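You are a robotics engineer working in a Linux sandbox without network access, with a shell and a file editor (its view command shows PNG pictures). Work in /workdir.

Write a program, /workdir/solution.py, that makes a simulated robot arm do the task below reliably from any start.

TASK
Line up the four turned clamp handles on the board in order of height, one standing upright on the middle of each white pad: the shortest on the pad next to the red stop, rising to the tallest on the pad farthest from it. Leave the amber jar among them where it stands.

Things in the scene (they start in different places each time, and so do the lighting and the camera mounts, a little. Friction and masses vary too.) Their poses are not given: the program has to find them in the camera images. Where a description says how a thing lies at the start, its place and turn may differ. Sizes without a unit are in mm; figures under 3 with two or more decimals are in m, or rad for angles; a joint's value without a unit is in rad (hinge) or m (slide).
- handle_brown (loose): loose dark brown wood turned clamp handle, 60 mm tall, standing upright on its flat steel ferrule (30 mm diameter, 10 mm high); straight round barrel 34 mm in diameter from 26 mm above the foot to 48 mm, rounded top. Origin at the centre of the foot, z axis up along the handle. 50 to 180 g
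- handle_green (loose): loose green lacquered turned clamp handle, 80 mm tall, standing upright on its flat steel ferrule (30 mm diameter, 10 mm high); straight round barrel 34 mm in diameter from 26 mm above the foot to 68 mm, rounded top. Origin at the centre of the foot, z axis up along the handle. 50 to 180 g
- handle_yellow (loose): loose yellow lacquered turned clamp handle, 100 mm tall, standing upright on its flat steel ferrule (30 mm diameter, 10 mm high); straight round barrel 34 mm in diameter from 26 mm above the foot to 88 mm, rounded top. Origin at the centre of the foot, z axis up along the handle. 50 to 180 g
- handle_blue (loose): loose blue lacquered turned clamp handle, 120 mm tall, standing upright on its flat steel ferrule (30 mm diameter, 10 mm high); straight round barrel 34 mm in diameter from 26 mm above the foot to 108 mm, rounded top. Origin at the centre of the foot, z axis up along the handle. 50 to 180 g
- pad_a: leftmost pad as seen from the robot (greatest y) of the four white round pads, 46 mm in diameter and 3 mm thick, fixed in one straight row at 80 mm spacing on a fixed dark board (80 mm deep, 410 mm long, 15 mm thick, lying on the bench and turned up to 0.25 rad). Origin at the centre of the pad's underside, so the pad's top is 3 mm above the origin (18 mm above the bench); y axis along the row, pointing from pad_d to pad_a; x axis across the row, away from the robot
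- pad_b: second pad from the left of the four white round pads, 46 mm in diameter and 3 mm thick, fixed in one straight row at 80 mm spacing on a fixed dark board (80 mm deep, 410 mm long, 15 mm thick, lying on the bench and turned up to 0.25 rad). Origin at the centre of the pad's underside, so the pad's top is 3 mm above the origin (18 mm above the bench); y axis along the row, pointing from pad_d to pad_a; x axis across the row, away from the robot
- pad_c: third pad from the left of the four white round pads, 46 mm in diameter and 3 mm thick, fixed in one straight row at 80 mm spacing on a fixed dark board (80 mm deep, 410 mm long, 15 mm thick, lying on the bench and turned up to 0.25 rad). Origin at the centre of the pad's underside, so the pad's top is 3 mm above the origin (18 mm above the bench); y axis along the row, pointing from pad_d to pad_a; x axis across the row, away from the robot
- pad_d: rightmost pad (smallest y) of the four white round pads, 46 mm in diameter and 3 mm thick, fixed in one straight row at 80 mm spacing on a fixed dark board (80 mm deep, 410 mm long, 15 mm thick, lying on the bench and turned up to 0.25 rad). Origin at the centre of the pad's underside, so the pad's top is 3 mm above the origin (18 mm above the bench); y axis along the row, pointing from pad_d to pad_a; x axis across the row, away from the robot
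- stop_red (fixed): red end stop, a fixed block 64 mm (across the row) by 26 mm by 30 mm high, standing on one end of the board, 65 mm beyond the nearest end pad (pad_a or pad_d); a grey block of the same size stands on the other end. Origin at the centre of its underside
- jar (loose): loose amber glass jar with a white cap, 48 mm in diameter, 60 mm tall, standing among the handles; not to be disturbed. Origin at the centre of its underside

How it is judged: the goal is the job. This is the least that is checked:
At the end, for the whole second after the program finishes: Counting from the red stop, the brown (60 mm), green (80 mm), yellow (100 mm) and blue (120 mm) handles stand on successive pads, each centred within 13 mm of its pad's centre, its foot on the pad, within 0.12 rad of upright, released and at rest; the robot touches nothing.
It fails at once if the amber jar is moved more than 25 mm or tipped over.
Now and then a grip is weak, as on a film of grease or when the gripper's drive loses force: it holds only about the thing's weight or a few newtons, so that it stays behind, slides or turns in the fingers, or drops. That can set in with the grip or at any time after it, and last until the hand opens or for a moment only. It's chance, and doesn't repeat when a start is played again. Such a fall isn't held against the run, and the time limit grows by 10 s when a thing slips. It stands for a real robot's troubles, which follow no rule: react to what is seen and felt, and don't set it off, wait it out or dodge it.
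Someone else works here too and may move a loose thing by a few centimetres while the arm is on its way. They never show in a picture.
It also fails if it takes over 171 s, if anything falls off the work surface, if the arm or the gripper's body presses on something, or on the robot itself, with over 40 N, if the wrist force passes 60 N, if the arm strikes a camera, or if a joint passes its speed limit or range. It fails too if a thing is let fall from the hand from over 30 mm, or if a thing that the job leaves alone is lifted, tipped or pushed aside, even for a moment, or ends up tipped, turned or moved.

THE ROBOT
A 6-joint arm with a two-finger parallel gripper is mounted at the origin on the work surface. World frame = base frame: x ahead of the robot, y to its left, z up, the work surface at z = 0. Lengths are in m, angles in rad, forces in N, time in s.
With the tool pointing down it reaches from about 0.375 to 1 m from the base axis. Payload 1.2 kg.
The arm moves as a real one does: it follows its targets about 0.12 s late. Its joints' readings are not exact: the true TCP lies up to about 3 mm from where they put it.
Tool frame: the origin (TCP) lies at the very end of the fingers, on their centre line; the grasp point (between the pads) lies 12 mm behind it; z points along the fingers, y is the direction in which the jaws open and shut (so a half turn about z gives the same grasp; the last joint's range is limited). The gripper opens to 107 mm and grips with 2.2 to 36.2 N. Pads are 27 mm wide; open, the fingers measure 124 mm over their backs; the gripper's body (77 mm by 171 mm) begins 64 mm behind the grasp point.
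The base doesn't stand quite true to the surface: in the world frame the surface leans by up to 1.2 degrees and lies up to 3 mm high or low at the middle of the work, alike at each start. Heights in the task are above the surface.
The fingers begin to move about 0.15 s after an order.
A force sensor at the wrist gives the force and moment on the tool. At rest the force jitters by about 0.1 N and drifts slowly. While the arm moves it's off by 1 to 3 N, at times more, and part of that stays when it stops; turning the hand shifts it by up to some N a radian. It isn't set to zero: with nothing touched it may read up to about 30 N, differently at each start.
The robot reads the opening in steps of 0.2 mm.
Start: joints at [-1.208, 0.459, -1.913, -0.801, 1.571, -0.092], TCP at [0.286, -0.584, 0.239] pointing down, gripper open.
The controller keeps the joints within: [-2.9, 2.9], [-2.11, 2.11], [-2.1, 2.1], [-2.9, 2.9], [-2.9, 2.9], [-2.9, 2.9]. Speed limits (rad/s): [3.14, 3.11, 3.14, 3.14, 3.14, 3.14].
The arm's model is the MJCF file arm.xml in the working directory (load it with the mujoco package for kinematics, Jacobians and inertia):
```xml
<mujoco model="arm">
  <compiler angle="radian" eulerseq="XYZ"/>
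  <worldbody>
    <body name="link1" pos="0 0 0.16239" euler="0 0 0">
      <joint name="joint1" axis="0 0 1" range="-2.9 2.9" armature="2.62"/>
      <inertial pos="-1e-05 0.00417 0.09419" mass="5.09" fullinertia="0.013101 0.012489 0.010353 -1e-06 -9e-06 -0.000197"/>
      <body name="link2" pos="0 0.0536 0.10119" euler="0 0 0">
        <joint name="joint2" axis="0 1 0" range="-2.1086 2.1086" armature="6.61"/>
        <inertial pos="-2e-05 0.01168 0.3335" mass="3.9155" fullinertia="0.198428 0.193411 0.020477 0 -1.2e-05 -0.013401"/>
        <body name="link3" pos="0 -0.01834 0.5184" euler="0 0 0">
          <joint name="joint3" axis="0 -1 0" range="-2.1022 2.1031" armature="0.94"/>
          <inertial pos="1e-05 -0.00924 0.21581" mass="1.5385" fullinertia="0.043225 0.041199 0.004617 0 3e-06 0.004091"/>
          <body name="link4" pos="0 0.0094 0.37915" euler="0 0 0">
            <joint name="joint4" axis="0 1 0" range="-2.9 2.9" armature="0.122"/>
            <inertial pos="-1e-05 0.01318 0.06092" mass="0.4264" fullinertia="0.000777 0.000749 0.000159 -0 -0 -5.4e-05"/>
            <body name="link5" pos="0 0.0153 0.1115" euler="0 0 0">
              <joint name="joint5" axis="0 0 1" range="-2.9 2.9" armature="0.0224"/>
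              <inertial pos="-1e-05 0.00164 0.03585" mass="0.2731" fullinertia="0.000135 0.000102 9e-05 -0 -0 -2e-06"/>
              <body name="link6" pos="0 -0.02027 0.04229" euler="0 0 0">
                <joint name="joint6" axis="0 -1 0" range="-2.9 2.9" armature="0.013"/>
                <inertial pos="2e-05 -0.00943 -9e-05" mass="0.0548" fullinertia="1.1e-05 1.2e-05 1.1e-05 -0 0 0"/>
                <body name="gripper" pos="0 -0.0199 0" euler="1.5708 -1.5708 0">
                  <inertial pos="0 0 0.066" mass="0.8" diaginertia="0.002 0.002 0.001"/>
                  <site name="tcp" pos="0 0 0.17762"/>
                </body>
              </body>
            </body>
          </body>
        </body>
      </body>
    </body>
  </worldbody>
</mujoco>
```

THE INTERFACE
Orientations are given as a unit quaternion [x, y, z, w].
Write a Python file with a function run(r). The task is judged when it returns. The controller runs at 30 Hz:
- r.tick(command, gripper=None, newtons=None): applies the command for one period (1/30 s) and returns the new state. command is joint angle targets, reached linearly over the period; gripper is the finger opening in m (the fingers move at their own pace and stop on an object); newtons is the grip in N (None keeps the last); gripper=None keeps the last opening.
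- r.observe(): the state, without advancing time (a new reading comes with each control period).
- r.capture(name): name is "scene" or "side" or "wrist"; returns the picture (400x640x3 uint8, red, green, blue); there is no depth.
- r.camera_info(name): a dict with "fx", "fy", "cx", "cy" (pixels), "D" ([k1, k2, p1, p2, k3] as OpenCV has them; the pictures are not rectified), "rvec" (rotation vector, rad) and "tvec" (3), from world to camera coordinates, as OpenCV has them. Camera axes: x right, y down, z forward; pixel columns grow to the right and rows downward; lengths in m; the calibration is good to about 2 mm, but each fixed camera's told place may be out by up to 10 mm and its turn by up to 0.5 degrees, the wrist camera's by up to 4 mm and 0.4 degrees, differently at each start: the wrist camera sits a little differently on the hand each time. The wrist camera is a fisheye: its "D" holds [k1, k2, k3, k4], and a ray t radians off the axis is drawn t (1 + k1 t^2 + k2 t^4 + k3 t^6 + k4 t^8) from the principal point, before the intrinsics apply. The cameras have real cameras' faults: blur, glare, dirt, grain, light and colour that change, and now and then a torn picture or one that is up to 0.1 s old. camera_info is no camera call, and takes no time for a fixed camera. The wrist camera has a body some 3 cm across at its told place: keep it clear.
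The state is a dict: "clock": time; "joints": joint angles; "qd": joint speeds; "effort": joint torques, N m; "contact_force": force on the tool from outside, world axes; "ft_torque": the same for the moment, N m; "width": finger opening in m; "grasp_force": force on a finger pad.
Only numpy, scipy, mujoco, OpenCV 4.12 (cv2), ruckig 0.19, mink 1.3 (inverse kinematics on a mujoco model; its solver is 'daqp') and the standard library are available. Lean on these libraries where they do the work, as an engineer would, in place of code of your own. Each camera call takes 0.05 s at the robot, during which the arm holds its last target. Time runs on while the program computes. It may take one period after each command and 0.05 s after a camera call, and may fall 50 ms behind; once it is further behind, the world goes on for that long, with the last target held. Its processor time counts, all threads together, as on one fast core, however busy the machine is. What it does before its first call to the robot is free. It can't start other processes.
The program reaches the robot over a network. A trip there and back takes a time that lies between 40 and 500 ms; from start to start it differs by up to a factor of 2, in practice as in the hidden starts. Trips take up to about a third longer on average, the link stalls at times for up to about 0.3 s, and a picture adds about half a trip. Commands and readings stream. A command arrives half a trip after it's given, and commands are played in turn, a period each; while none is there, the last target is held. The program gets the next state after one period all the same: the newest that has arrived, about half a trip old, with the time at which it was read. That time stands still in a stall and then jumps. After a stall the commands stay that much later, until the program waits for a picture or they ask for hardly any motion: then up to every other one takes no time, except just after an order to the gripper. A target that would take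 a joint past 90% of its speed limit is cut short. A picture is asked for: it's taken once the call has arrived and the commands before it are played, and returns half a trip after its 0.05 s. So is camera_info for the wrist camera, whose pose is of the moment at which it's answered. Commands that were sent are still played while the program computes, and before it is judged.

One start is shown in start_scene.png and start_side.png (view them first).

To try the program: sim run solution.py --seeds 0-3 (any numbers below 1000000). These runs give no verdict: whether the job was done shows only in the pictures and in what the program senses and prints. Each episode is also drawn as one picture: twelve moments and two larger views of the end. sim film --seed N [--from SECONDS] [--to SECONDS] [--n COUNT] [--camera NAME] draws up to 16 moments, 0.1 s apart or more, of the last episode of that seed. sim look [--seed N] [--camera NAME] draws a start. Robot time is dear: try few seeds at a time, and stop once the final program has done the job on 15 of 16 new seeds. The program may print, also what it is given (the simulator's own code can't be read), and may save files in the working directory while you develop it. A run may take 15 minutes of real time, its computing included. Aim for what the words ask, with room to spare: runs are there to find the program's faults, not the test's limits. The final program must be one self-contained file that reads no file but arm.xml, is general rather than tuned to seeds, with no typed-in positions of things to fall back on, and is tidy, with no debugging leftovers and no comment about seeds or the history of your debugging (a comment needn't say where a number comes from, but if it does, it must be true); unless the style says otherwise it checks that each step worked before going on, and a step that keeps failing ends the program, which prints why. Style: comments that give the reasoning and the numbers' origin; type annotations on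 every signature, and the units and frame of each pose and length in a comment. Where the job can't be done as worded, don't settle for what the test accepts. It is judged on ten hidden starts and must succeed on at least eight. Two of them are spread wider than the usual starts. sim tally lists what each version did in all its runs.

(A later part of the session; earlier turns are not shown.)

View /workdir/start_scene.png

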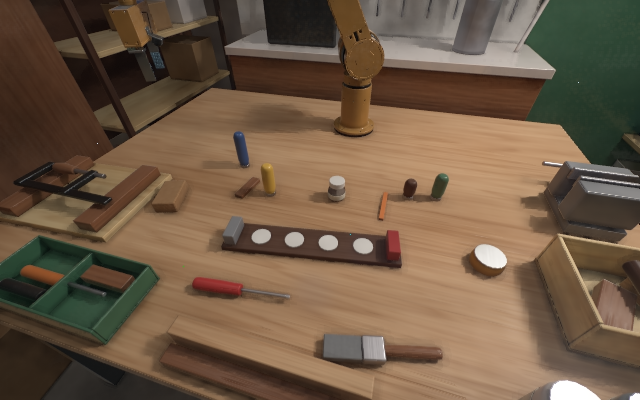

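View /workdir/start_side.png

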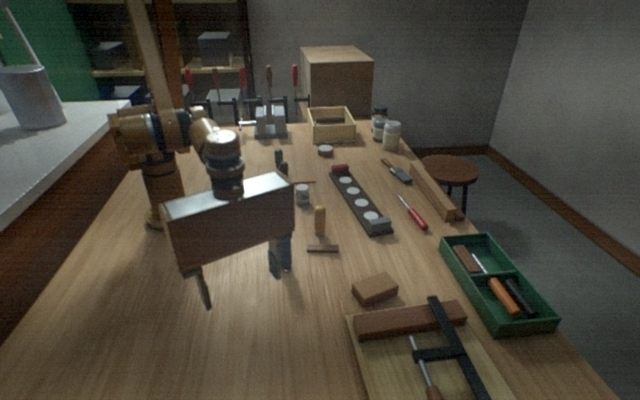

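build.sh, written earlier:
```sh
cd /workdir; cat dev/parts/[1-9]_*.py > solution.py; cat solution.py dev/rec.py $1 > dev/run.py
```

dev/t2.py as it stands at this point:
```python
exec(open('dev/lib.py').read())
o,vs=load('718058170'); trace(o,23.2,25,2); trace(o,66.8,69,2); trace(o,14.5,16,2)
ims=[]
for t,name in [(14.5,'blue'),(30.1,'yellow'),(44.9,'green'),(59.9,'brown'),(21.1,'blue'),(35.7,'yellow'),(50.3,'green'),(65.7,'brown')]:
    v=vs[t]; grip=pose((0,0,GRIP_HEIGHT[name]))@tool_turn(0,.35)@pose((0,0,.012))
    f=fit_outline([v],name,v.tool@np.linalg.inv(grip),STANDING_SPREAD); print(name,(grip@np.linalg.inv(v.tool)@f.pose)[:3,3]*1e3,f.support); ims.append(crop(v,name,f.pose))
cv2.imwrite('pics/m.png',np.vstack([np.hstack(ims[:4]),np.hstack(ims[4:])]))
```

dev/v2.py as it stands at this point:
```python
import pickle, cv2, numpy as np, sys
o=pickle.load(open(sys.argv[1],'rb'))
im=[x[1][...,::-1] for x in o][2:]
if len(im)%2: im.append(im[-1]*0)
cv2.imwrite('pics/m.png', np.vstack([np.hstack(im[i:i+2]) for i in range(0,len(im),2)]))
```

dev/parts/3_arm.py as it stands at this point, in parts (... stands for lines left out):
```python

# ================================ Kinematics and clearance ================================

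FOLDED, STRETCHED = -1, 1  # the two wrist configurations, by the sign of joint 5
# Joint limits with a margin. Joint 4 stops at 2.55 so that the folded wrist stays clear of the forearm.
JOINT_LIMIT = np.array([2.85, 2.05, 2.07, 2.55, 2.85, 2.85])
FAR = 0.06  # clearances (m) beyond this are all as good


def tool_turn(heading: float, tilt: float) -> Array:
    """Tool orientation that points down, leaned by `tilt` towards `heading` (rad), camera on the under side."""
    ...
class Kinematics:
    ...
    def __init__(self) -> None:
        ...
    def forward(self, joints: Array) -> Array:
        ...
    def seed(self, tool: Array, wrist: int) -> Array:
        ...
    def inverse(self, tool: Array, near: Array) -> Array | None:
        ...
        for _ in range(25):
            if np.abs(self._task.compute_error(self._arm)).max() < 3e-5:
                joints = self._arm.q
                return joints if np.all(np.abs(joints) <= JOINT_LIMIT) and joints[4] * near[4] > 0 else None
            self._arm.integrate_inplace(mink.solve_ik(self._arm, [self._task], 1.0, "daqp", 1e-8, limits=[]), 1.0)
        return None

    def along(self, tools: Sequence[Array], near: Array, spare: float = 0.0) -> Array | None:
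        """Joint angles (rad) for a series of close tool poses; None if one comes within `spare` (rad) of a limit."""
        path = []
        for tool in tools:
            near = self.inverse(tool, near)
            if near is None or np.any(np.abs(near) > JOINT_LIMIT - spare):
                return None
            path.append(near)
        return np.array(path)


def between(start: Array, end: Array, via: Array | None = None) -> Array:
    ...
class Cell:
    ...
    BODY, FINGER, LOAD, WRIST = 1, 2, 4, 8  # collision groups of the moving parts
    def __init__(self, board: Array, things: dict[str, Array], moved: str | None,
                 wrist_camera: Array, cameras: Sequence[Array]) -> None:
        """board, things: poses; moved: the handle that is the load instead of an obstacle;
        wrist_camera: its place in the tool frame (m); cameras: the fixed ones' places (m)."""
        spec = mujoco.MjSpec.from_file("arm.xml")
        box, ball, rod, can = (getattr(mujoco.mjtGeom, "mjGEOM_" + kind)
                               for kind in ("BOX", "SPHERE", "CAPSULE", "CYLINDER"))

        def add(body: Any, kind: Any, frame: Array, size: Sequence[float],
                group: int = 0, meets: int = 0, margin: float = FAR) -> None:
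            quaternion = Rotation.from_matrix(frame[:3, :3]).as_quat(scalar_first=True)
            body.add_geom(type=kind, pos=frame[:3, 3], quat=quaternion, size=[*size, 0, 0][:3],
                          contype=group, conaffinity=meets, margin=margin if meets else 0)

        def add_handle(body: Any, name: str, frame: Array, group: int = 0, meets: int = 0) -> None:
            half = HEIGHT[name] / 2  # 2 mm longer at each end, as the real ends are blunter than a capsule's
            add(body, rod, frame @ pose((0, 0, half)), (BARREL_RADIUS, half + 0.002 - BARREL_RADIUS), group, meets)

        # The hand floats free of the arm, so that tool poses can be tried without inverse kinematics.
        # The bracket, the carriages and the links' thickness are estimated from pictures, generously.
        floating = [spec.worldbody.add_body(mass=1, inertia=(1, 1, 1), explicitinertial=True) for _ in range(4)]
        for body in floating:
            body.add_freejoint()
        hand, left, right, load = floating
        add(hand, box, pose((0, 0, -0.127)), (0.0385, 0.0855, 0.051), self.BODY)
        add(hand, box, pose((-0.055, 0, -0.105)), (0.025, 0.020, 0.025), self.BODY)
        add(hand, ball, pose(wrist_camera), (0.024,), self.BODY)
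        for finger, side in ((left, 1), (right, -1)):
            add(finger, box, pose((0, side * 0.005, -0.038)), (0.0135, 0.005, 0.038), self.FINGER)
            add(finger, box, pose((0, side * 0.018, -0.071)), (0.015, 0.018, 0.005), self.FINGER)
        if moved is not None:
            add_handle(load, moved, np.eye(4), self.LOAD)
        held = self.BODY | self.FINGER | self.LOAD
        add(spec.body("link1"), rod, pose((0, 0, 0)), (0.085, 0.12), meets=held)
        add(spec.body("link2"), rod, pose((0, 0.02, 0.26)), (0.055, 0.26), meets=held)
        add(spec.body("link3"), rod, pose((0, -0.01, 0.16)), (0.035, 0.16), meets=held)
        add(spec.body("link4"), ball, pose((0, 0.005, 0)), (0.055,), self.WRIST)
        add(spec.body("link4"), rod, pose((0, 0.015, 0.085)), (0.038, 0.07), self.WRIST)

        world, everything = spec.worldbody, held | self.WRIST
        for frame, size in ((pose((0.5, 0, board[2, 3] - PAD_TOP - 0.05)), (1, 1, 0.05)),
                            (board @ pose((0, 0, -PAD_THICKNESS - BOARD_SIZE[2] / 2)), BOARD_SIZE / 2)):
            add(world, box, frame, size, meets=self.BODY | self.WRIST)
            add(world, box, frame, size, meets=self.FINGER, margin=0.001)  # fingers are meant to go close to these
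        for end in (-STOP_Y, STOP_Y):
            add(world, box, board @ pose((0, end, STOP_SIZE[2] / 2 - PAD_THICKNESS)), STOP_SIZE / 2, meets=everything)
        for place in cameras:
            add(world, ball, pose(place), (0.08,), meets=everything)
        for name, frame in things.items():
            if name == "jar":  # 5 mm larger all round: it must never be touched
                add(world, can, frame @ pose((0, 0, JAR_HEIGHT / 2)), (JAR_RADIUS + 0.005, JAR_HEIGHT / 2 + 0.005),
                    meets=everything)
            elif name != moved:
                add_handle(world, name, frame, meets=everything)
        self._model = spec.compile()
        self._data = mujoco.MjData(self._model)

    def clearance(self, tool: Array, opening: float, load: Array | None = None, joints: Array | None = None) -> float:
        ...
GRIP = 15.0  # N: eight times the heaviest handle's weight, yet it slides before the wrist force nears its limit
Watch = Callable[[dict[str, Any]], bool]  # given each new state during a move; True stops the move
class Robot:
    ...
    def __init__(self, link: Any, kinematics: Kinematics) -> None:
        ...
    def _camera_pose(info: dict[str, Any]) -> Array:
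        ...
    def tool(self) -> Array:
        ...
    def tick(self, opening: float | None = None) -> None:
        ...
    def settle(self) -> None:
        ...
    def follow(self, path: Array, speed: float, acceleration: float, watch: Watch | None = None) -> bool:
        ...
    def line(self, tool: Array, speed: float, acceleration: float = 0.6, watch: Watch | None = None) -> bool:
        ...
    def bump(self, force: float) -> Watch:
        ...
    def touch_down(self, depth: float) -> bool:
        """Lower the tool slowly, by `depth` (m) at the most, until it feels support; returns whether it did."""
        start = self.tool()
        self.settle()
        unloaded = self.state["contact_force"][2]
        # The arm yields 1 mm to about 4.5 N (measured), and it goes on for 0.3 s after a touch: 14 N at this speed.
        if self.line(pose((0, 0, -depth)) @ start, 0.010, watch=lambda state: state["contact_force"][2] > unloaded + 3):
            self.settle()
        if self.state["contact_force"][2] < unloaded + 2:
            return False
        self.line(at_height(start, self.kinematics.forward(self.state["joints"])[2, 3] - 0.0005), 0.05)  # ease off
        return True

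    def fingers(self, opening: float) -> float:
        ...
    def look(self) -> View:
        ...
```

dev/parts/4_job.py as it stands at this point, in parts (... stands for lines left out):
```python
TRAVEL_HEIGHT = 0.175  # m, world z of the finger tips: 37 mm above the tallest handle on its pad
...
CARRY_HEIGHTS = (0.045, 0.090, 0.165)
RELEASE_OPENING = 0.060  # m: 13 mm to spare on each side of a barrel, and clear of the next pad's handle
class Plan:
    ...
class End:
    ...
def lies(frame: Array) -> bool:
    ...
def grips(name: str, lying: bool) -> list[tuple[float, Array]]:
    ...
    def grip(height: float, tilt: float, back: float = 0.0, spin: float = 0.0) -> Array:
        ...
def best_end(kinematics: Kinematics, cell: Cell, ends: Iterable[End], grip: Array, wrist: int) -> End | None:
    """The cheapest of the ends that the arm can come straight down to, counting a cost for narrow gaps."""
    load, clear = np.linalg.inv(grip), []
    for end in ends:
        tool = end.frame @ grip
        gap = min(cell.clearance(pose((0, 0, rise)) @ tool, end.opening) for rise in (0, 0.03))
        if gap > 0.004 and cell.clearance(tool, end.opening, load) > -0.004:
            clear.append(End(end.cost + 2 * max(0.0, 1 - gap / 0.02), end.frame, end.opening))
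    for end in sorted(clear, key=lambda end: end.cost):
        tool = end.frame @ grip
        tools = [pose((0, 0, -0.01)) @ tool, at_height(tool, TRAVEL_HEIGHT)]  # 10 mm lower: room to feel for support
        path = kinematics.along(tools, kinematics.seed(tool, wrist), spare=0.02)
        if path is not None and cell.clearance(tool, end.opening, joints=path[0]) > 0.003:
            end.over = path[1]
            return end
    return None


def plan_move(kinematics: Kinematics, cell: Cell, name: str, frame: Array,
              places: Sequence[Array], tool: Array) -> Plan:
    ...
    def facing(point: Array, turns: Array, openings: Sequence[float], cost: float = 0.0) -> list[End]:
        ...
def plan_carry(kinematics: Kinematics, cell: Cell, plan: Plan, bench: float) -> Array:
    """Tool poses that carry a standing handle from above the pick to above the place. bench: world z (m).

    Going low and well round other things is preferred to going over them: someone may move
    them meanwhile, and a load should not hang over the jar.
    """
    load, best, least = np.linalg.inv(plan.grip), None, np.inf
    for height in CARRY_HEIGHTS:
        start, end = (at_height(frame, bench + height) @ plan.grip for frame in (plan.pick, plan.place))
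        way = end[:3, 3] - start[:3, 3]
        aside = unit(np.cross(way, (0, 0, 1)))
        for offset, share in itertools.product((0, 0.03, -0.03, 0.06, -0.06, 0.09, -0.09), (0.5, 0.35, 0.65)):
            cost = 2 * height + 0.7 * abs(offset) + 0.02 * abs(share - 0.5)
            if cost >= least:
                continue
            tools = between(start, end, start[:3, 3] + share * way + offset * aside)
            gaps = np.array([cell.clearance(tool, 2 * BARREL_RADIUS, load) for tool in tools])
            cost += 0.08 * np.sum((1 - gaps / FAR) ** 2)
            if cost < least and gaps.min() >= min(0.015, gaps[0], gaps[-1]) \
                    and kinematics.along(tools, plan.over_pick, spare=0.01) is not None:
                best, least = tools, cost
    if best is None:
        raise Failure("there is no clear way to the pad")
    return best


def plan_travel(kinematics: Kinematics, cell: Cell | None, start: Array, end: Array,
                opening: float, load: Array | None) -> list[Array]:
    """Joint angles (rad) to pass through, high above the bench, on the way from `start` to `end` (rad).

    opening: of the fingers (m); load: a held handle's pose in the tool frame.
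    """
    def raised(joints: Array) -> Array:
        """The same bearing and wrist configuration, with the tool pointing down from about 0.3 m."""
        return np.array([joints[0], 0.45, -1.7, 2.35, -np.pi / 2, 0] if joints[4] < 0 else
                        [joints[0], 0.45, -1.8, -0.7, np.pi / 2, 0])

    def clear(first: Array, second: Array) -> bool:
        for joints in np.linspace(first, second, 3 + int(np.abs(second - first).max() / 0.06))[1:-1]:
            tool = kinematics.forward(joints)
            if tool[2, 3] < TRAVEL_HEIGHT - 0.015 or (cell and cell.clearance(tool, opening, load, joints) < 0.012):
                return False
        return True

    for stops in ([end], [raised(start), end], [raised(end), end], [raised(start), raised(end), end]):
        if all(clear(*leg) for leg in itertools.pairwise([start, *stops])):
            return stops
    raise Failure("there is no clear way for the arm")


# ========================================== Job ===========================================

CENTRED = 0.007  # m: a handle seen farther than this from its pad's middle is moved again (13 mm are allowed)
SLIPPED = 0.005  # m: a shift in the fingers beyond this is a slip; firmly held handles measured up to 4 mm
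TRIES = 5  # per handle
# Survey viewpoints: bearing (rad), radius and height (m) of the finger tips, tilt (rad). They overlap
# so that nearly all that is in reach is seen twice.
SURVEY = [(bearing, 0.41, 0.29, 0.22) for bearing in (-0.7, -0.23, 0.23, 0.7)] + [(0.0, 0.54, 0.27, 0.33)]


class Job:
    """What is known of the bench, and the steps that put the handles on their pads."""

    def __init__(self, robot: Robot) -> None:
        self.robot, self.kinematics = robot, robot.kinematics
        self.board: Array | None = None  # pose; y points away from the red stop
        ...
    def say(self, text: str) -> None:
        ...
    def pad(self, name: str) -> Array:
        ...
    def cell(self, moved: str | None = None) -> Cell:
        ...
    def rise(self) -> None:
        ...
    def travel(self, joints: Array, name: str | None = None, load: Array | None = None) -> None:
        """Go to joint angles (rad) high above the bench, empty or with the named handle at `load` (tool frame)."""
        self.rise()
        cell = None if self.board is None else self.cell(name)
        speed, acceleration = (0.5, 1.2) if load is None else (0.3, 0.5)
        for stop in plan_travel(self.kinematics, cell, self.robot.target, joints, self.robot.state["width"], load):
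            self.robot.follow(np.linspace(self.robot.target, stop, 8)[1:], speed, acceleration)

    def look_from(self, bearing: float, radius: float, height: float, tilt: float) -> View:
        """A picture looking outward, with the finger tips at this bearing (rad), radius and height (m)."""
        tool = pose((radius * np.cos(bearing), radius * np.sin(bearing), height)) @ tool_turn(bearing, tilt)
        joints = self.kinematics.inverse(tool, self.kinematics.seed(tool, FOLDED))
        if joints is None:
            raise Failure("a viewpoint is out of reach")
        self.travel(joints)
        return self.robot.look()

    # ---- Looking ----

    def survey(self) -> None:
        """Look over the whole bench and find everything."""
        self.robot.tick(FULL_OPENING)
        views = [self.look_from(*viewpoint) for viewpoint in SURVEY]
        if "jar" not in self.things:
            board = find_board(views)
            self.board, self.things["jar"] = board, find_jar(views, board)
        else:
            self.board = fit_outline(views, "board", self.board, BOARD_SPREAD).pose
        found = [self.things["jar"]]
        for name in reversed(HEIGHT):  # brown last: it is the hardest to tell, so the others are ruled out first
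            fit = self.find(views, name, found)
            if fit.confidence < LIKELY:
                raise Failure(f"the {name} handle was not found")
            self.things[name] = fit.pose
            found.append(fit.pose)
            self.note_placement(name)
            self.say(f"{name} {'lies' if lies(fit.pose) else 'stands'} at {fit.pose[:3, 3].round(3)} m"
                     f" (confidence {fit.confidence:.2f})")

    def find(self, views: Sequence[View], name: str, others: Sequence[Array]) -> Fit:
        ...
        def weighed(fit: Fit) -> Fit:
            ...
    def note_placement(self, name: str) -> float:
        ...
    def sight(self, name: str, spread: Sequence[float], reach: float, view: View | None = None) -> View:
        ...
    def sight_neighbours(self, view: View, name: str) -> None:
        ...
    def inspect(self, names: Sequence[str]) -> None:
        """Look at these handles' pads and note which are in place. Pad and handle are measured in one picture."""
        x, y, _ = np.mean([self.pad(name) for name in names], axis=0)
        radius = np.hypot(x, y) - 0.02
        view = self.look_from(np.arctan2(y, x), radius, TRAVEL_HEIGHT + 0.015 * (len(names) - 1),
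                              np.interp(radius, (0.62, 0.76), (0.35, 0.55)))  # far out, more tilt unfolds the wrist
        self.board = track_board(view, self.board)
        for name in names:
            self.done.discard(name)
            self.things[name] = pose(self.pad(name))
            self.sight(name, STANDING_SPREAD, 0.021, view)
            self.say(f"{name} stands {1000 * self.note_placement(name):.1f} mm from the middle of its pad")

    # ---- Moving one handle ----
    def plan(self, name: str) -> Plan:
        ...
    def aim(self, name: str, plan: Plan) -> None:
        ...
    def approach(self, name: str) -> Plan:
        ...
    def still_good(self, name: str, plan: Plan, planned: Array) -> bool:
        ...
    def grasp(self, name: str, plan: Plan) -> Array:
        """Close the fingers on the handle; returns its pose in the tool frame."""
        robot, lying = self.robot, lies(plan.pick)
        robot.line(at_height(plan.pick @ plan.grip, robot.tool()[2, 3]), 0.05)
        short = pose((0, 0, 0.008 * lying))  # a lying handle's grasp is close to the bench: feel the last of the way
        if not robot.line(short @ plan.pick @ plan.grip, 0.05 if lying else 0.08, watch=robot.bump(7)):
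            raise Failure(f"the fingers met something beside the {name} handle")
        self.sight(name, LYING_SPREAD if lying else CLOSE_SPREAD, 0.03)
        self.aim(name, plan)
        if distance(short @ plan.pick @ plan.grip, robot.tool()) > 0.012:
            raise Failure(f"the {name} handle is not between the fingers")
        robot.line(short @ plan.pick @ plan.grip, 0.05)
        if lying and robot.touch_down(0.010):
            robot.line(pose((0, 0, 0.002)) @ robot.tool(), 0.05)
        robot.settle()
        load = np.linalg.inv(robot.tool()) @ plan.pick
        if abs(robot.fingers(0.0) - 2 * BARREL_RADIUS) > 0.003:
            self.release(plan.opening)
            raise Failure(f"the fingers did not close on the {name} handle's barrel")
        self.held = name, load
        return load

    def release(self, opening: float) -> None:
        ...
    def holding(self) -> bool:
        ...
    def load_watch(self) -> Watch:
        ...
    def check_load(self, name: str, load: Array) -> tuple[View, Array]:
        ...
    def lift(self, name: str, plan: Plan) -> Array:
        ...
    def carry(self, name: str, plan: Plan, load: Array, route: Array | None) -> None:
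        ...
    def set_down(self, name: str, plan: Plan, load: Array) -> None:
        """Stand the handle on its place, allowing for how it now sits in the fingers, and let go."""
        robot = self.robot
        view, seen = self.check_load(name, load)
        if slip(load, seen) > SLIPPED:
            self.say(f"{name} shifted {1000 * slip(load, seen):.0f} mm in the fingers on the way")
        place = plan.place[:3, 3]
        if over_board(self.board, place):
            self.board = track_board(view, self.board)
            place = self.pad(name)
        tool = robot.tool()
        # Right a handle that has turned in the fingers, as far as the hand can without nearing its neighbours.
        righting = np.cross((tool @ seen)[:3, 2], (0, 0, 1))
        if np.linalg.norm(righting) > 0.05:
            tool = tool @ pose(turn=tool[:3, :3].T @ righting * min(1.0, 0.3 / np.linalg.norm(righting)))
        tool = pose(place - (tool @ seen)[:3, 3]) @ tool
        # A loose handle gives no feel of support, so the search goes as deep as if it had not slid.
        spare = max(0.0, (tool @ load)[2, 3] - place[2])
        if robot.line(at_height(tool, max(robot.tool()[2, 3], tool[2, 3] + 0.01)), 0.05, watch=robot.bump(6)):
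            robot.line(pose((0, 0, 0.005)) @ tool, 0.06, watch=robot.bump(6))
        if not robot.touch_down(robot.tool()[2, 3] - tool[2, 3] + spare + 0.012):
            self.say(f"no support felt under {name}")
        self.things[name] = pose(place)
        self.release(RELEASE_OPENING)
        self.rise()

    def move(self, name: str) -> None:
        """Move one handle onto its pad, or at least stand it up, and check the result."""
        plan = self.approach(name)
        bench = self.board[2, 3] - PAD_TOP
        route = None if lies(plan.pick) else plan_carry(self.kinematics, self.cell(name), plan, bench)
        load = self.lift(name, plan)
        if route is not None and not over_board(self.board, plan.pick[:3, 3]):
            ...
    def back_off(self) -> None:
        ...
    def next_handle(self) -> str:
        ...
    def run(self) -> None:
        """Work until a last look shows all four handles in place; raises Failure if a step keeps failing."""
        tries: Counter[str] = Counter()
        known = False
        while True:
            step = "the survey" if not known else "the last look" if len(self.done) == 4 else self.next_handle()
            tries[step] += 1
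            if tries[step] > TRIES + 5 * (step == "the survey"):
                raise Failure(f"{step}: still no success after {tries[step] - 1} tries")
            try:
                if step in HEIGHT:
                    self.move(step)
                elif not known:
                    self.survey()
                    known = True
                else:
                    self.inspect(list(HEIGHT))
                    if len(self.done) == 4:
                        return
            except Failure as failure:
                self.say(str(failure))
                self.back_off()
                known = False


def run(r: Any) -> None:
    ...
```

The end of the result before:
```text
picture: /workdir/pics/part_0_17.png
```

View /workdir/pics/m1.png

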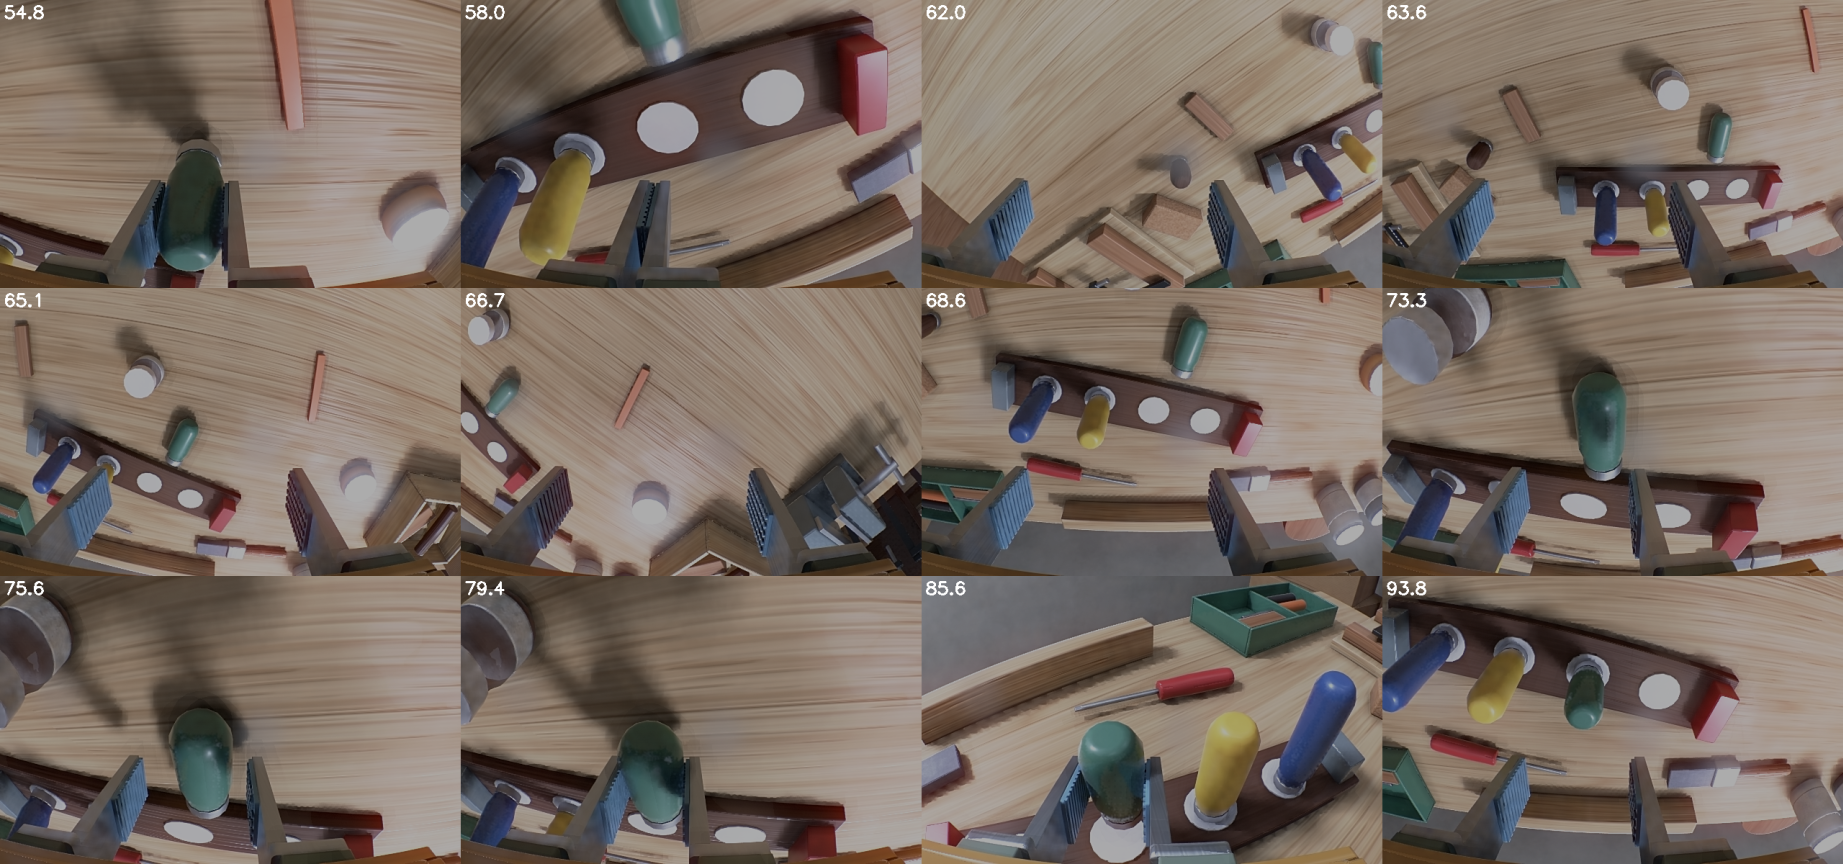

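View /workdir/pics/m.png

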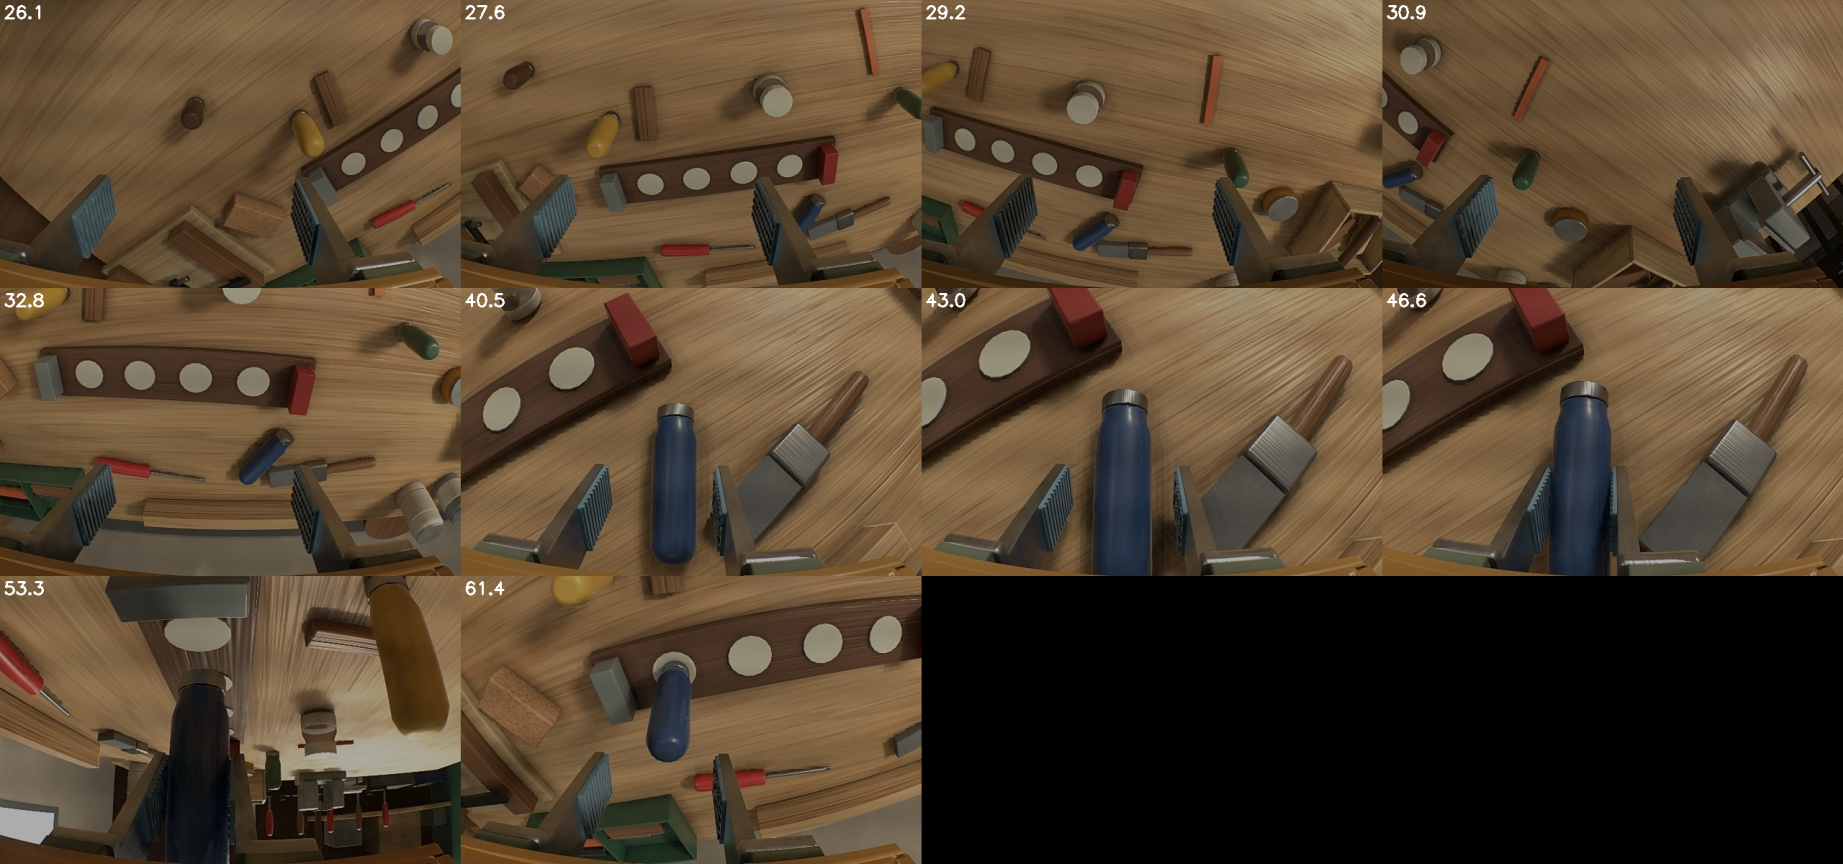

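```bash
cd /workdir; cat > dev/t9.py <<'E'
exec(open('dev/lib.py').read())
ims=[]
for tag,t in [('901352103',31.2),('901352103',115.2),('223214767',29.7),('223214767',87.0),('901498787',85.9),('901352256',80.7)]:
    o,vs=load(tag); B=find_board(list(vs.values())[:5]); v=vs[min(vs,key=lambda x:abs(x-t))]; B=track_board(v,B)
    name='blue' if tag[:6]!='901498' and t!=80.7 else 'brown'; pad=apply(B,(0,PAD_Y[list(HEIGHT).index(name)],0))
    for sp in (STANDING_SPREAD,(.01,.01,.001,.03,.03,1e-4)):
        f=track_handle(v,name,pose(pad),sp,.02); print(tag,t,(f[:3,3]-pad)*1e3,f[:3,2],B[:3,2])
    c=v.project(pad[None])[0]; ims.append(cv2.resize(cv2.getRectSubPix(v.im[...,::-1].copy(),(100,100),tuple(c)),None,fx=5,fy=5,interpolation=cv2.INTER_CUBIC))
    for u in v.project(FERRULE[:48]+pad): cv2.circle(ims[-1],tuple(((u-c+50)*5).astype(int)),1,(255,0,255),-1)
cv2.imwrite('pics/m.png',np.vstack([np.hstack(ims[:3]),np.hstack(ims[3:])]))
o,vs=load('901352103'); trace(o,24.5,29.5,4)
E
python dev/t9.py
```

View /workdir/pics/m.png

```text
901352103 31.2 [-5.162   1.975  -1.4881] [-0.0043 -0.0017  1.    ] [-0.0002 -0.0071  1.    ]
901352103 31.2 [-3.1017  1.577  -0.765 ] [-0.0317  0.0037  0.9995] [-0.0002 -0.0071  1.    ]
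901352103 115.2 [-6.0533  1.2788 -0.8949] [-0.0027  0.0009  1.    ] [-0.0016 -0.0095  1.    ]
901352103 115.2 [-4.9636  0.8178 -0.524 ] [-0.0168  0.0079  0.9998] [-0.0016 -0.0095  1.    ]
223214767 29.7 [-4.0819  1.6154 -0.3596] [ 0.0009 -0.0028  1.    ] [ 0.0049 -0.0085  1.    ]
223214767 29.7 [-7.5132  3.5256 -0.6838] [ 0.0361 -0.0236  0.9991] [ 0.0049 -0.0085  1.    ]
223214767 87.0 [-4.0866  2.3374  0.0201] [-0.0002 -0.0029  1.    ] [ 0.003  -0.0064  1.    ]
223214767 87.0 [-6.8338  6.4749 -0.2066] [ 0.026  -0.046   0.9986] [ 0.003  -0.0064  1.    ]
901498787 85.9 [-3.2889 -2.2202 -0.2802] [-0.0009  0.0002  1.    ] [ 0.0034 -0.0095  0.9999]
901498787 85.9 [-2.6776 -2.4176 -0.2408] [-0.0169  0.0035  0.9999] [ 0.0034 -0.0095  0.9999]
901352256 80.7 [-6.2733 -8.229  -1.0629] [-0.0014  0.0014  1.    ] [ 0.0014 -0.0018  1.    ]
901352256 80.7 [-5.4168 -8.6825 -0.9437] [-0.0558  0.0197  0.9982] [ 0.0014 -0.0018  1.    ]
24.52 cmd z 166.6 at [ 613.6855 -136.6459  166.8204] F [-1.9 -2.   2.7] M [0.06 0.41 0.04] w 33.8 gf 14.9 None
25.10 cmd z 166.6 at [ 613.1509 -137.2421  166.5115] F [-1.7 -2.   2.7] M [0.07 0.41 0.04] w 33.8 gf 14.9 None
25.23 cmd z 166.6 at [ 613.1412 -137.3163  166.615 ] F [-1.6 -1.9  2.8] M [0.07 0.41 0.05] w 33.8 gf 14.9 None
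25.37 cmd z 166.6 at [ 612.9756 -137.1236  166.557 ] F [-2.  -2.2  2.8] M [0.07 0.4  0.06] w 33.8 gf 14.9 None
25.51 cmd z 163.2 at [ 612.5479 -134.272   166.5464] F [-1.8 -2.   3.1] M [0.08 0.44 0.06] w 33.8 gf 14.9 None
25.64 cmd z 155.3 at [ 612.5506 -132.3712  166.7187] F [-2.2 -2.1  2.9] M [0.08 0.41 0.06] w 33.8 gf 14.9 None
25.77 cmd z 147.3 at [ 612.8161 -132.2833  165.5029] F [-2.  -2.1  3.2] M [0.07 0.4  0.07] w 33.8 gf 14.9 None
25.90 cmd z 139.3 at [ 612.7454 -132.28    158.6907] F [-2.3 -2.   3.4] M [0.06 0.41 0.05] w 33.8 gf 14.9 None
25.96 cmd z 131.3 at [ 612.6098 -132.245   154.8053] F [-2.  -1.8  2.7] M [0.06 0.41 0.04] w 33.8 gf 14.9 None
26.18 cmd z 123.3 at [ 612.4068 -132.1664  141.4804] F [-1.9 -2.1  3. ] M [0.08 0.4  0.06] w 33.8 gf 14.9 None
26.30 cmd z 115.3 at [ 612.5791 -132.1547  135.6211] F [-1.4 -2.5  3.5] M [0.07 0.43 0.05] w 33.8 gf 14.9 None
26.44 cmd z 107.3 at [ 612.579  -132.1389  127.4196] F [-1.7 -2.3  3.7] M [0.08 0.43 0.07] w 33.8 gf 14.9 None
26.57 cmd z 100.1 at [ 612.5386 -132.1204  119.2906] F [-2.6 -2.   3.4] M [0.07 0.41 0.05] w 33.8 gf 14.9 None
26.72 cmd z 98.6 at [ 612.5526 -132.1262  110.8066] F [-1.9 -1.8  2.7] M [0.07 0.41 0.04] w 33.8 gf 14.9 None
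26.83 cmd z 98.6 at [ 612.5324 -132.1062  103.948 ] F [-1.2 -1.8  2.5] M [0.07 0.41 0.04] w 33.8 gf 14.9 None
26.98 cmd z 98.6 at [ 612.3249 -132.0485   98.8942] F [-1.7 -1.8  2.9] M [0.06 0.44 0.07] w 33.8 gf 14.9 None
27.11 cmd z 98.3 at [ 612.4845 -132.0918   98.489 ] F [-1.9 -2.1  3.3] M [0.07 0.41 0.06] w 33.8 gf 14.9 None
27.24 cmd z 97.0 at [ 612.5475 -132.1382   98.4629] F [-1.8 -2.   3.2] M [0.07 0.42 0.05] w 33.8 gf 14.9 None
27.37 cmd z 95.7 at [ 612.5588 -132.1309   98.4146] F [-1.8 -2.1  3.2] M [0.05 0.42 0.05] w 33.8 gf 14.9 None
27.51 cmd z 94.4 at [ 612.6898 -132.1772   97.8465] F [-1.7 -1.9  3.2] M [0.06 0.44 0.06] w 33.8 gf 14.9 None
27.64 cmd z 93.0 at [ 612.617  -132.1633   96.3131] F [-2.2 -1.8  3.1] M [0.06 0.42 0.03] w 33.8 gf 14.9 None
27.69 cmd z 91.7 at [ 612.5897 -132.1329   95.712 ] F [-2.1 -1.7  3.1] M [0.06 0.42 0.04] w 33.8 gf 14.9 None
27.90 cmd z 90.4 at [ 612.5243 -132.1389   93.4993] F [-2.  -2.3  3.1] M [0.07 0.41 0.06] w 33.8 gf 14.9 None
28.03 cmd z 89.0 at [ 612.5547 -132.1505   92.6216] F [-2.  -2.2  3.4] M [0.08 0.43 0.06] w 33.8 gf 14.9 None
28.18 cmd z 87.7 at [ 612.555  -132.1441   91.3257] F [-2.  -2.   2.9] M [0.06 0.41 0.05] w 33.8 gf 14.9 None
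28.30 cmd z 86.4 at [ 612.5352 -132.1415   90.027 ] F [-2.4 -2.3  2.9] M [0.08 0.41 0.06] w 33.8 gf 14.9 None
28.43 cmd z 86.1 at [ 612.6102 -132.1125   89.7562] F [-1.9 -1.6 11.5] M [ 0.02 -0.02  0.09] w 33.6 gf 14.9 None
28.57 cmd z 88.8 at [ 612.8429 -131.9121   89.5947] F [-2.3 -0.7 17.8] M [ 0.13 -0.31  0.15] w 33.6 gf 14.9 None
28.71 cmd z 89.3 at [ 612.9787 -131.6841   89.4288] F [-2.7 -0.1 21.1] M [ 0.16 -0.45  0.14] w 33.6 gf 15.0 0.06
28.84 cmd z 89.3 at [ 612.988  -131.6796   89.4973] F [-2.7 -0.6 14.6] M [ 0.16 -0.11  0.11] w 33.6 gf 14.9 None
28.98 cmd z 89.3 at [ 612.8648 -131.6468   89.5219] F [-2.2 -1.  10.7] M [ 0.15 -0.    0.12] w 33.6 gf 15.0 None
29.11 cmd z 89.3 at [ 612.6938 -131.8501   89.279 ] F [-2.2 -2.1  4.4] M [0.05 0.35 0.06] w 46.6 gf 0.0 None
29.24 cmd z 89.3 at [ 612.6691 -131.8312   89.2594] F [-2.3 -2.2  4.1] M [0.05 0.35 0.06] w 59.1 gf 0.0 None
29.38 cmd z 92.9 at [ 612.6909 -131.8413   89.2736] F [-2.1 -2.1  4.4] M [0.06 0.36 0.06] w 59.9 gf 0.0 None
```

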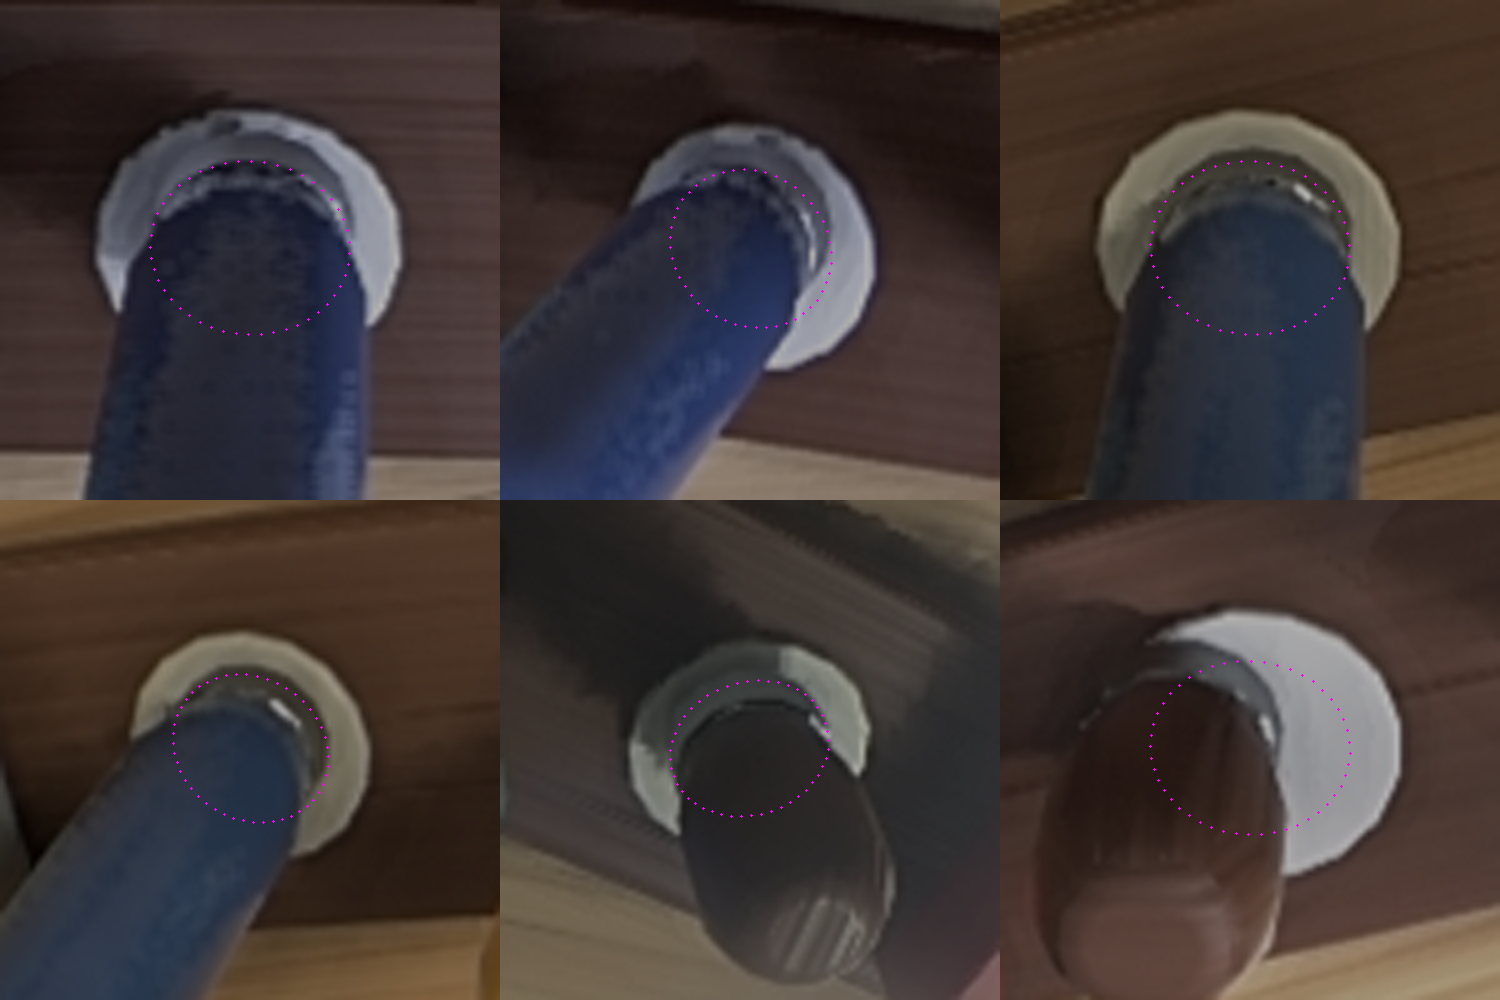

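```bash
cd /workdir; cat > dev/fold.py <<'E'
import numpy as np
def run(r):
    q=np.array(r.observe()['joints'])
    def go(q1,T):
        nonlocal q
        for u in np.linspace(0,1,int(T*30)): s=r.tick(q+(np.array(q1)-q)*(3*u*u-2*u**3))
        q=np.array(q1,float); return s
    go([-.3,.5,-1.5,2.4,-1.57,0],2.6)
    for q5 in (-1.57,-1.0,-2.15):
        go([-.3,.5,-1.5,2.4,q5,0],.8); out=[]
        for i in range(80):
            q[3]+=.005; s=r.tick(q)
            if i%8==7: out.append(f"{s['joints'][3]:.2f}:{s['effort'][3]:.1f}")
            if abs(s['effort'][3])>6 or (i>12 and q[3]-s['joints'][3]>.075): out.append(f"stop {s['joints'][3]:.3f} {s['effort'][3]:.1f}"); break
        print(q5,*out)
E
sim run dev/fold.py --seeds 3; sim film --seed 3 --from 5 --to 6.4 --n 4 --camera side
cat > dev/stress.py <<'E'
exec(open('dev/lib.py').read())
from collections import Counter
rng=np.random.default_rng(int(sys.argv[1])); cam=np.array([.0847,.0176,-.1575]); cams=[np.array([1.03,.13,.53]),np.array([.33,-.95,.64])]; C=Counter(); TT=[]; Q=[]
for it in range(int(sys.argv[2])):
    B=pose((rng.uniform(.54,.72),rng.uniform(-.17,.17),.018),(0,0,rng.uniform(-.3,.3)+np.pi*rng.integers(2))); th={}
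    for n in ['jar',*HEIGHT]:
        while True:
            p=np.array([rng.uniform(.28,.58),rng.uniform(-.43,.43),0]) if n!='jar' else np.array([rng.uniform(.34,.5),rng.uniform(-.15,.1),0])
            if (n=='jar' or np.hypot(*p[:2])>.39) and not over_board(B,p,.035) and p[0]<B[0,3] and all(np.linalg.norm(p-t[:3,3])>.062 for t in th.values()): break
        th[n]=pose(p)
    pad=lambda n: apply(B,(0,PAD_Y[list(HEIGHT).index(n)],0))
    q=K.inverse(pose((.54,0,.27))@tool_turn(0,.33),np.array([0,.7,-1.6,2.2,-1.57,0])); todo=list(reversed(HEIGHT))
    def vp(names):
        T=inspection_pose(np.mean([pad(n) for n in names],axis=0),len(names)); j=K.inverse(T,K.seed(T,FOLDED))
        if j is None: raise Failure('viewpoint')
        return j
    try:
        while todo:
            for n in todo:
                cell=Cell(B,th,n,cam,cams); t=time.process_time()
                try: P=plan_move(K,cell,n,th[n],[pad(n)],K.forward(q)); break
                except Failure:
                    if n==todo[-1]: raise
                    C['skip']+=1
            C['stops%d'%len(plan_travel(K,Cell(B,th,None,cam,cams),q,P.over_pick,.107,None))]+=1
            R=plan_carry(K,cell,P,0); TT.append(time.process_time()-t); C['h%.3f'%(R[0]@np.linalg.inv(P.grip))[2,3]]+=1
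            Q.append(K.along(R,P.over_pick)); th[n]=pose(pad(n)); todo.remove(n); q=vp([n]); plan_travel(K,Cell(B,th,None,cam,cams),P.over_place,q,.06,None)
        vp(list(HEIGHT)); C['ok']+=1
    except Failure as e: C[str(e)]+=1; print(e,n,th[n][:2,3],pad(n)[:2],np.hypot(*th[n][:2,3]),np.hypot(*pad(n)[:2]),sorted(round(distance(th[n],t),3) for t in th.values())[1:3])
print(C,np.percentile(TT,[50,95,100]),np.vstack(Q).min(0),np.vstack(Q).max(0))
E
```

```text
seed 3: ran (14.46 s)
  peaks (forces smoothed over 0.04 s; joint_speed as a share of its limit): {'wrist_N': 0.88, 'joint_speed': 0.68}
  printed:
    -1.57 2.40:2.0 2.44:1.9 2.48:1.9 2.51:2.0 2.56:2.0 2.60:2.1 2.64:2.1 2.68:2.1 2.72:2.2 2.76:2.2
    -1.0 2.41:1.8 2.44:1.9 2.47:2.0 2.51:2.0 2.55:2.0 2.59:2.1 2.63:2.1 2.67:2.1 2.71:2.2 2.75:2.2
    -2.15 2.42:1.8 2.43:1.9 2.47:2.0 2.51:2.0 2.55:2.0 2.59:2.1 2.63:2.1 2.67:2.2 2.71:2.2 2.75:2.2
seed 3 drawn, picture: /workdir/pics/film_22_3.png
1 run
picture: /workdir/pics/part_1_3.png
```

```bash
cd /workdir; python - <<'E'
s=open('dev/parts/3_arm.py').read()
a=s.index("# Joint limits with"); b=s.index("FAR = ")
s=s[:a]+'''# Joint limits (rad), just inside the controller's. Joint 4 stops short so that the folded wrist stays
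# off the forearm; it was tried up to 2.76. Plans keep SPARE from the limits, for later corrections.
JOINT_LIMIT = np.array([2.88, 2.09, 2.09, 2.74, 2.88, 2.88])
SPARE = np.array([0.05, 0.05, 0.045, 0.12, 0.05, 0.08])
'''+s[b:]
s=s.replace("spare: float = 0.0) -> Array | None:","spare: Array | float = 0.0) -> Array | None:")
s=s.replace('''        for frame, size in ((pose((0.5, 0, board[2, 3] - PAD_TOP - 0.05)), (1, 1, 0.05)),
                            (board @ pose((0, 0, -PAD_THICKNESS - BOARD_SIZE[2] / 2)), BOARD_SIZE / 2)):
            add(world, box, frame, size, meets=self.BODY | self.WRIST)
            add(world, box, frame, size, meets=self.FINGER, margin=0.001)  # fingers are meant to go close to these
''','''        # Tools and offcuts that are not modelled lie about, so the bench counts as higher for the body
        # and the wrist. The fingers are meant to go close to the bench and the board.
        for rise, meets, margin in ((0.010, self.BODY, FAR), (0.070, self.WRIST, FAR), (0.0, self.FINGER, 0.001)):
            add(world, box, pose((0.5, 0, board[2, 3] - PAD_TOP + rise - 0.05)), (1, 1, 0.05), 0, meets, margin)
            add(world, box, board @ pose((0, 0, -PAD_THICKNESS - BOARD_SIZE[2] / 2)), BOARD_SIZE / 2, 0, meets, margin)
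''')
s=s.replace('[2, 3] - 0.0005), 0.05)  # ease off','[2, 3]), 0.05)  # ease off')
open('dev/parts/3_arm.py','w').write(s)
s=open('dev/parts/4_job.py').read()
s=s.replace("spare=0.02","spare=SPARE").replace("spare=0.01","spare=SPARE / 2")
s=s.replace('''def plan_travel(''','''def viewpoint(bearing: float, radius: float, height: float, tilt: float) -> Array:
    """A tool pose that looks outward, from this bearing (rad), radius (m) and world height (m)."""
    return pose((radius * np.cos(bearing), radius * np.sin(bearing), height)) @ tool_turn(bearing, tilt)


def inspection_pose(middle: Array, pads: int) -> Array:
    """A tool pose from which so many pads, with their middle at `middle` (m), are seen ahead of the fingers."""
    radius = np.hypot(*middle[:2]) - 0.02
    tilt = np.interp(radius, (0.62, 0.78), (0.35, 0.6))  # far out, more tilt unfolds the wrist
    return viewpoint(np.arctan2(middle[1], middle[0]), radius, TRAVEL_HEIGHT + 0.015 * (pads - 1), tilt)


def plan_travel(''')
a=s.index("    def look_from("); b=s.index("        joints = self.kinematics.inverse(tool, self.k")
s=s[:a]+'''    def look_from(self, tool: Array) -> View:
        """Go to a tool pose and take a picture."""
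'''+s[b:]
s=s.replace('''    def survey(self) -> None:
        """Look over the whole bench and find everything."""''','''    def survey(self, count: int) -> None:
        """Look over the whole bench and find everything. Each `count` has other viewpoints, to get round glare."""''')
s=s.replace("        views = [self.look_from(*viewpoint) for viewpoint in SURVEY]","        shift = SURVEY_SHIFTS[count % len(SURVEY_SHIFTS)]\n        views = [self.look_from(viewpoint(*np.add(spot, shift))) for spot in SURVEY]")
s=s.replace("+ [(0.0, 0.54, 0.27, 0.33)]\n","+ [(0.0, 0.54, 0.27, 0.33)]\nSURVEY_SHIFTS = [(0, 0, 0, 0), (0.08, 0.04, 0, 0.03), (-0.1, -0.04, 0, 0), (0, 0.08, 0, 0.1)]\n").replace("self.survey()","self.survey(tries[step] - 1)")
a=s.index("        x, y, _ = np.mean("); b=s.index("        self.board = track_board(view, self.board)\n        for name in names")
s=s[:a]+"        view = self.look_from(inspection_pose(np.mean([self.pad(name) for name in names], axis=0), len(names)))\n"+s[b:]
s=s.replace("0.05 if lying else 0.08","0.025 if lying else 0.08")
s=s.replace('''            self.say(f"no support felt under {name}")
''','''            self.say(f"no support felt under {name}")
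        else:
            # One picture places foot and pad well across the line of sight but less well along it.
            # The height at which they met tells that error, and so how far the foot stands off.
            deeper, sight = tool[2, 3] - robot.tool()[2, 3], (view.tool @ seen)[:3, 3] - view.centre
            error = np.r_[sight[:2] / -sight[2] * deeper, 0]
            self.say(f"DBG deeper {deeper*1e3:.1f} {error*1e3} slip {slip(load, seen)*1e3:.1f}")
            if 0.002 < np.linalg.norm(error) < 0.008 and slip(load, seen) < SLIPPED:
                robot.line(pose((0, 0, 0.003)) @ robot.tool(), 0.05)
                robot.line(pose(error) @ robot.tool(), 0.05)
                robot.touch_down(0.008)
''')
s=s.replace('''mm from the middle of its pad")
''','''mm from the middle of its pad")
            if len(names)==1: self.say(f"DBG {(self.things[name][:3,3]-self.pad(name))*1e3}")
''')
open('dev/parts/4_job.py','w').write(s)
E
sh dev/build.sh; for i in 1 2 3 4; do python dev/stress.py $i 60 > st$i.txt 2>&1 & done; wait; cat st?.txt
```

```text
Counter({'stops1': 240, 'h0.045': 148, 'h0.090': 80, 'ok': 60, 'h0.165': 12}) [0.1236 0.2269 0.3029] [-1.2203  0.4695 -2.0528  1.6344 -2.0596 -1.6226] [ 0.9418  1.129  -0.7218  2.6063 -1.1387  1.4076]
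Counter({'stops1': 239, 'h0.045': 152, 'h0.090': 60, 'ok': 60, 'h0.165': 28, 'stops2': 1}) [0.1315 0.2482 0.3819] [-1.189   0.3988 -2.0652  1.6376 -2.0608 -1.6248] [ 0.9444  1.1704 -0.5084  2.6584 -1.1434  1.4074]
Counter({'stops1': 240, 'h0.045': 161, 'h0.090': 63, 'ok': 60, 'h0.165': 16}) [0.125  0.2405 0.3184] [-1.1995  0.4143 -2.063   1.6194 -2.0097 -1.625 ] [ 0.9156  1.1805 -0.6485  2.6372 -1.1413  1.4067]
Counter({'stops1': 240, 'h0.045': 156, 'h0.090': 69, 'ok': 60, 'h0.165': 15}) [0.1228 0.2377 0.2916] [-1.2038  0.4698 -2.0538  1.6035 -2.0298 -1.6843] [ 0.975   1.1416 -0.7856  2.6353 -1.2139  1.4073]
```

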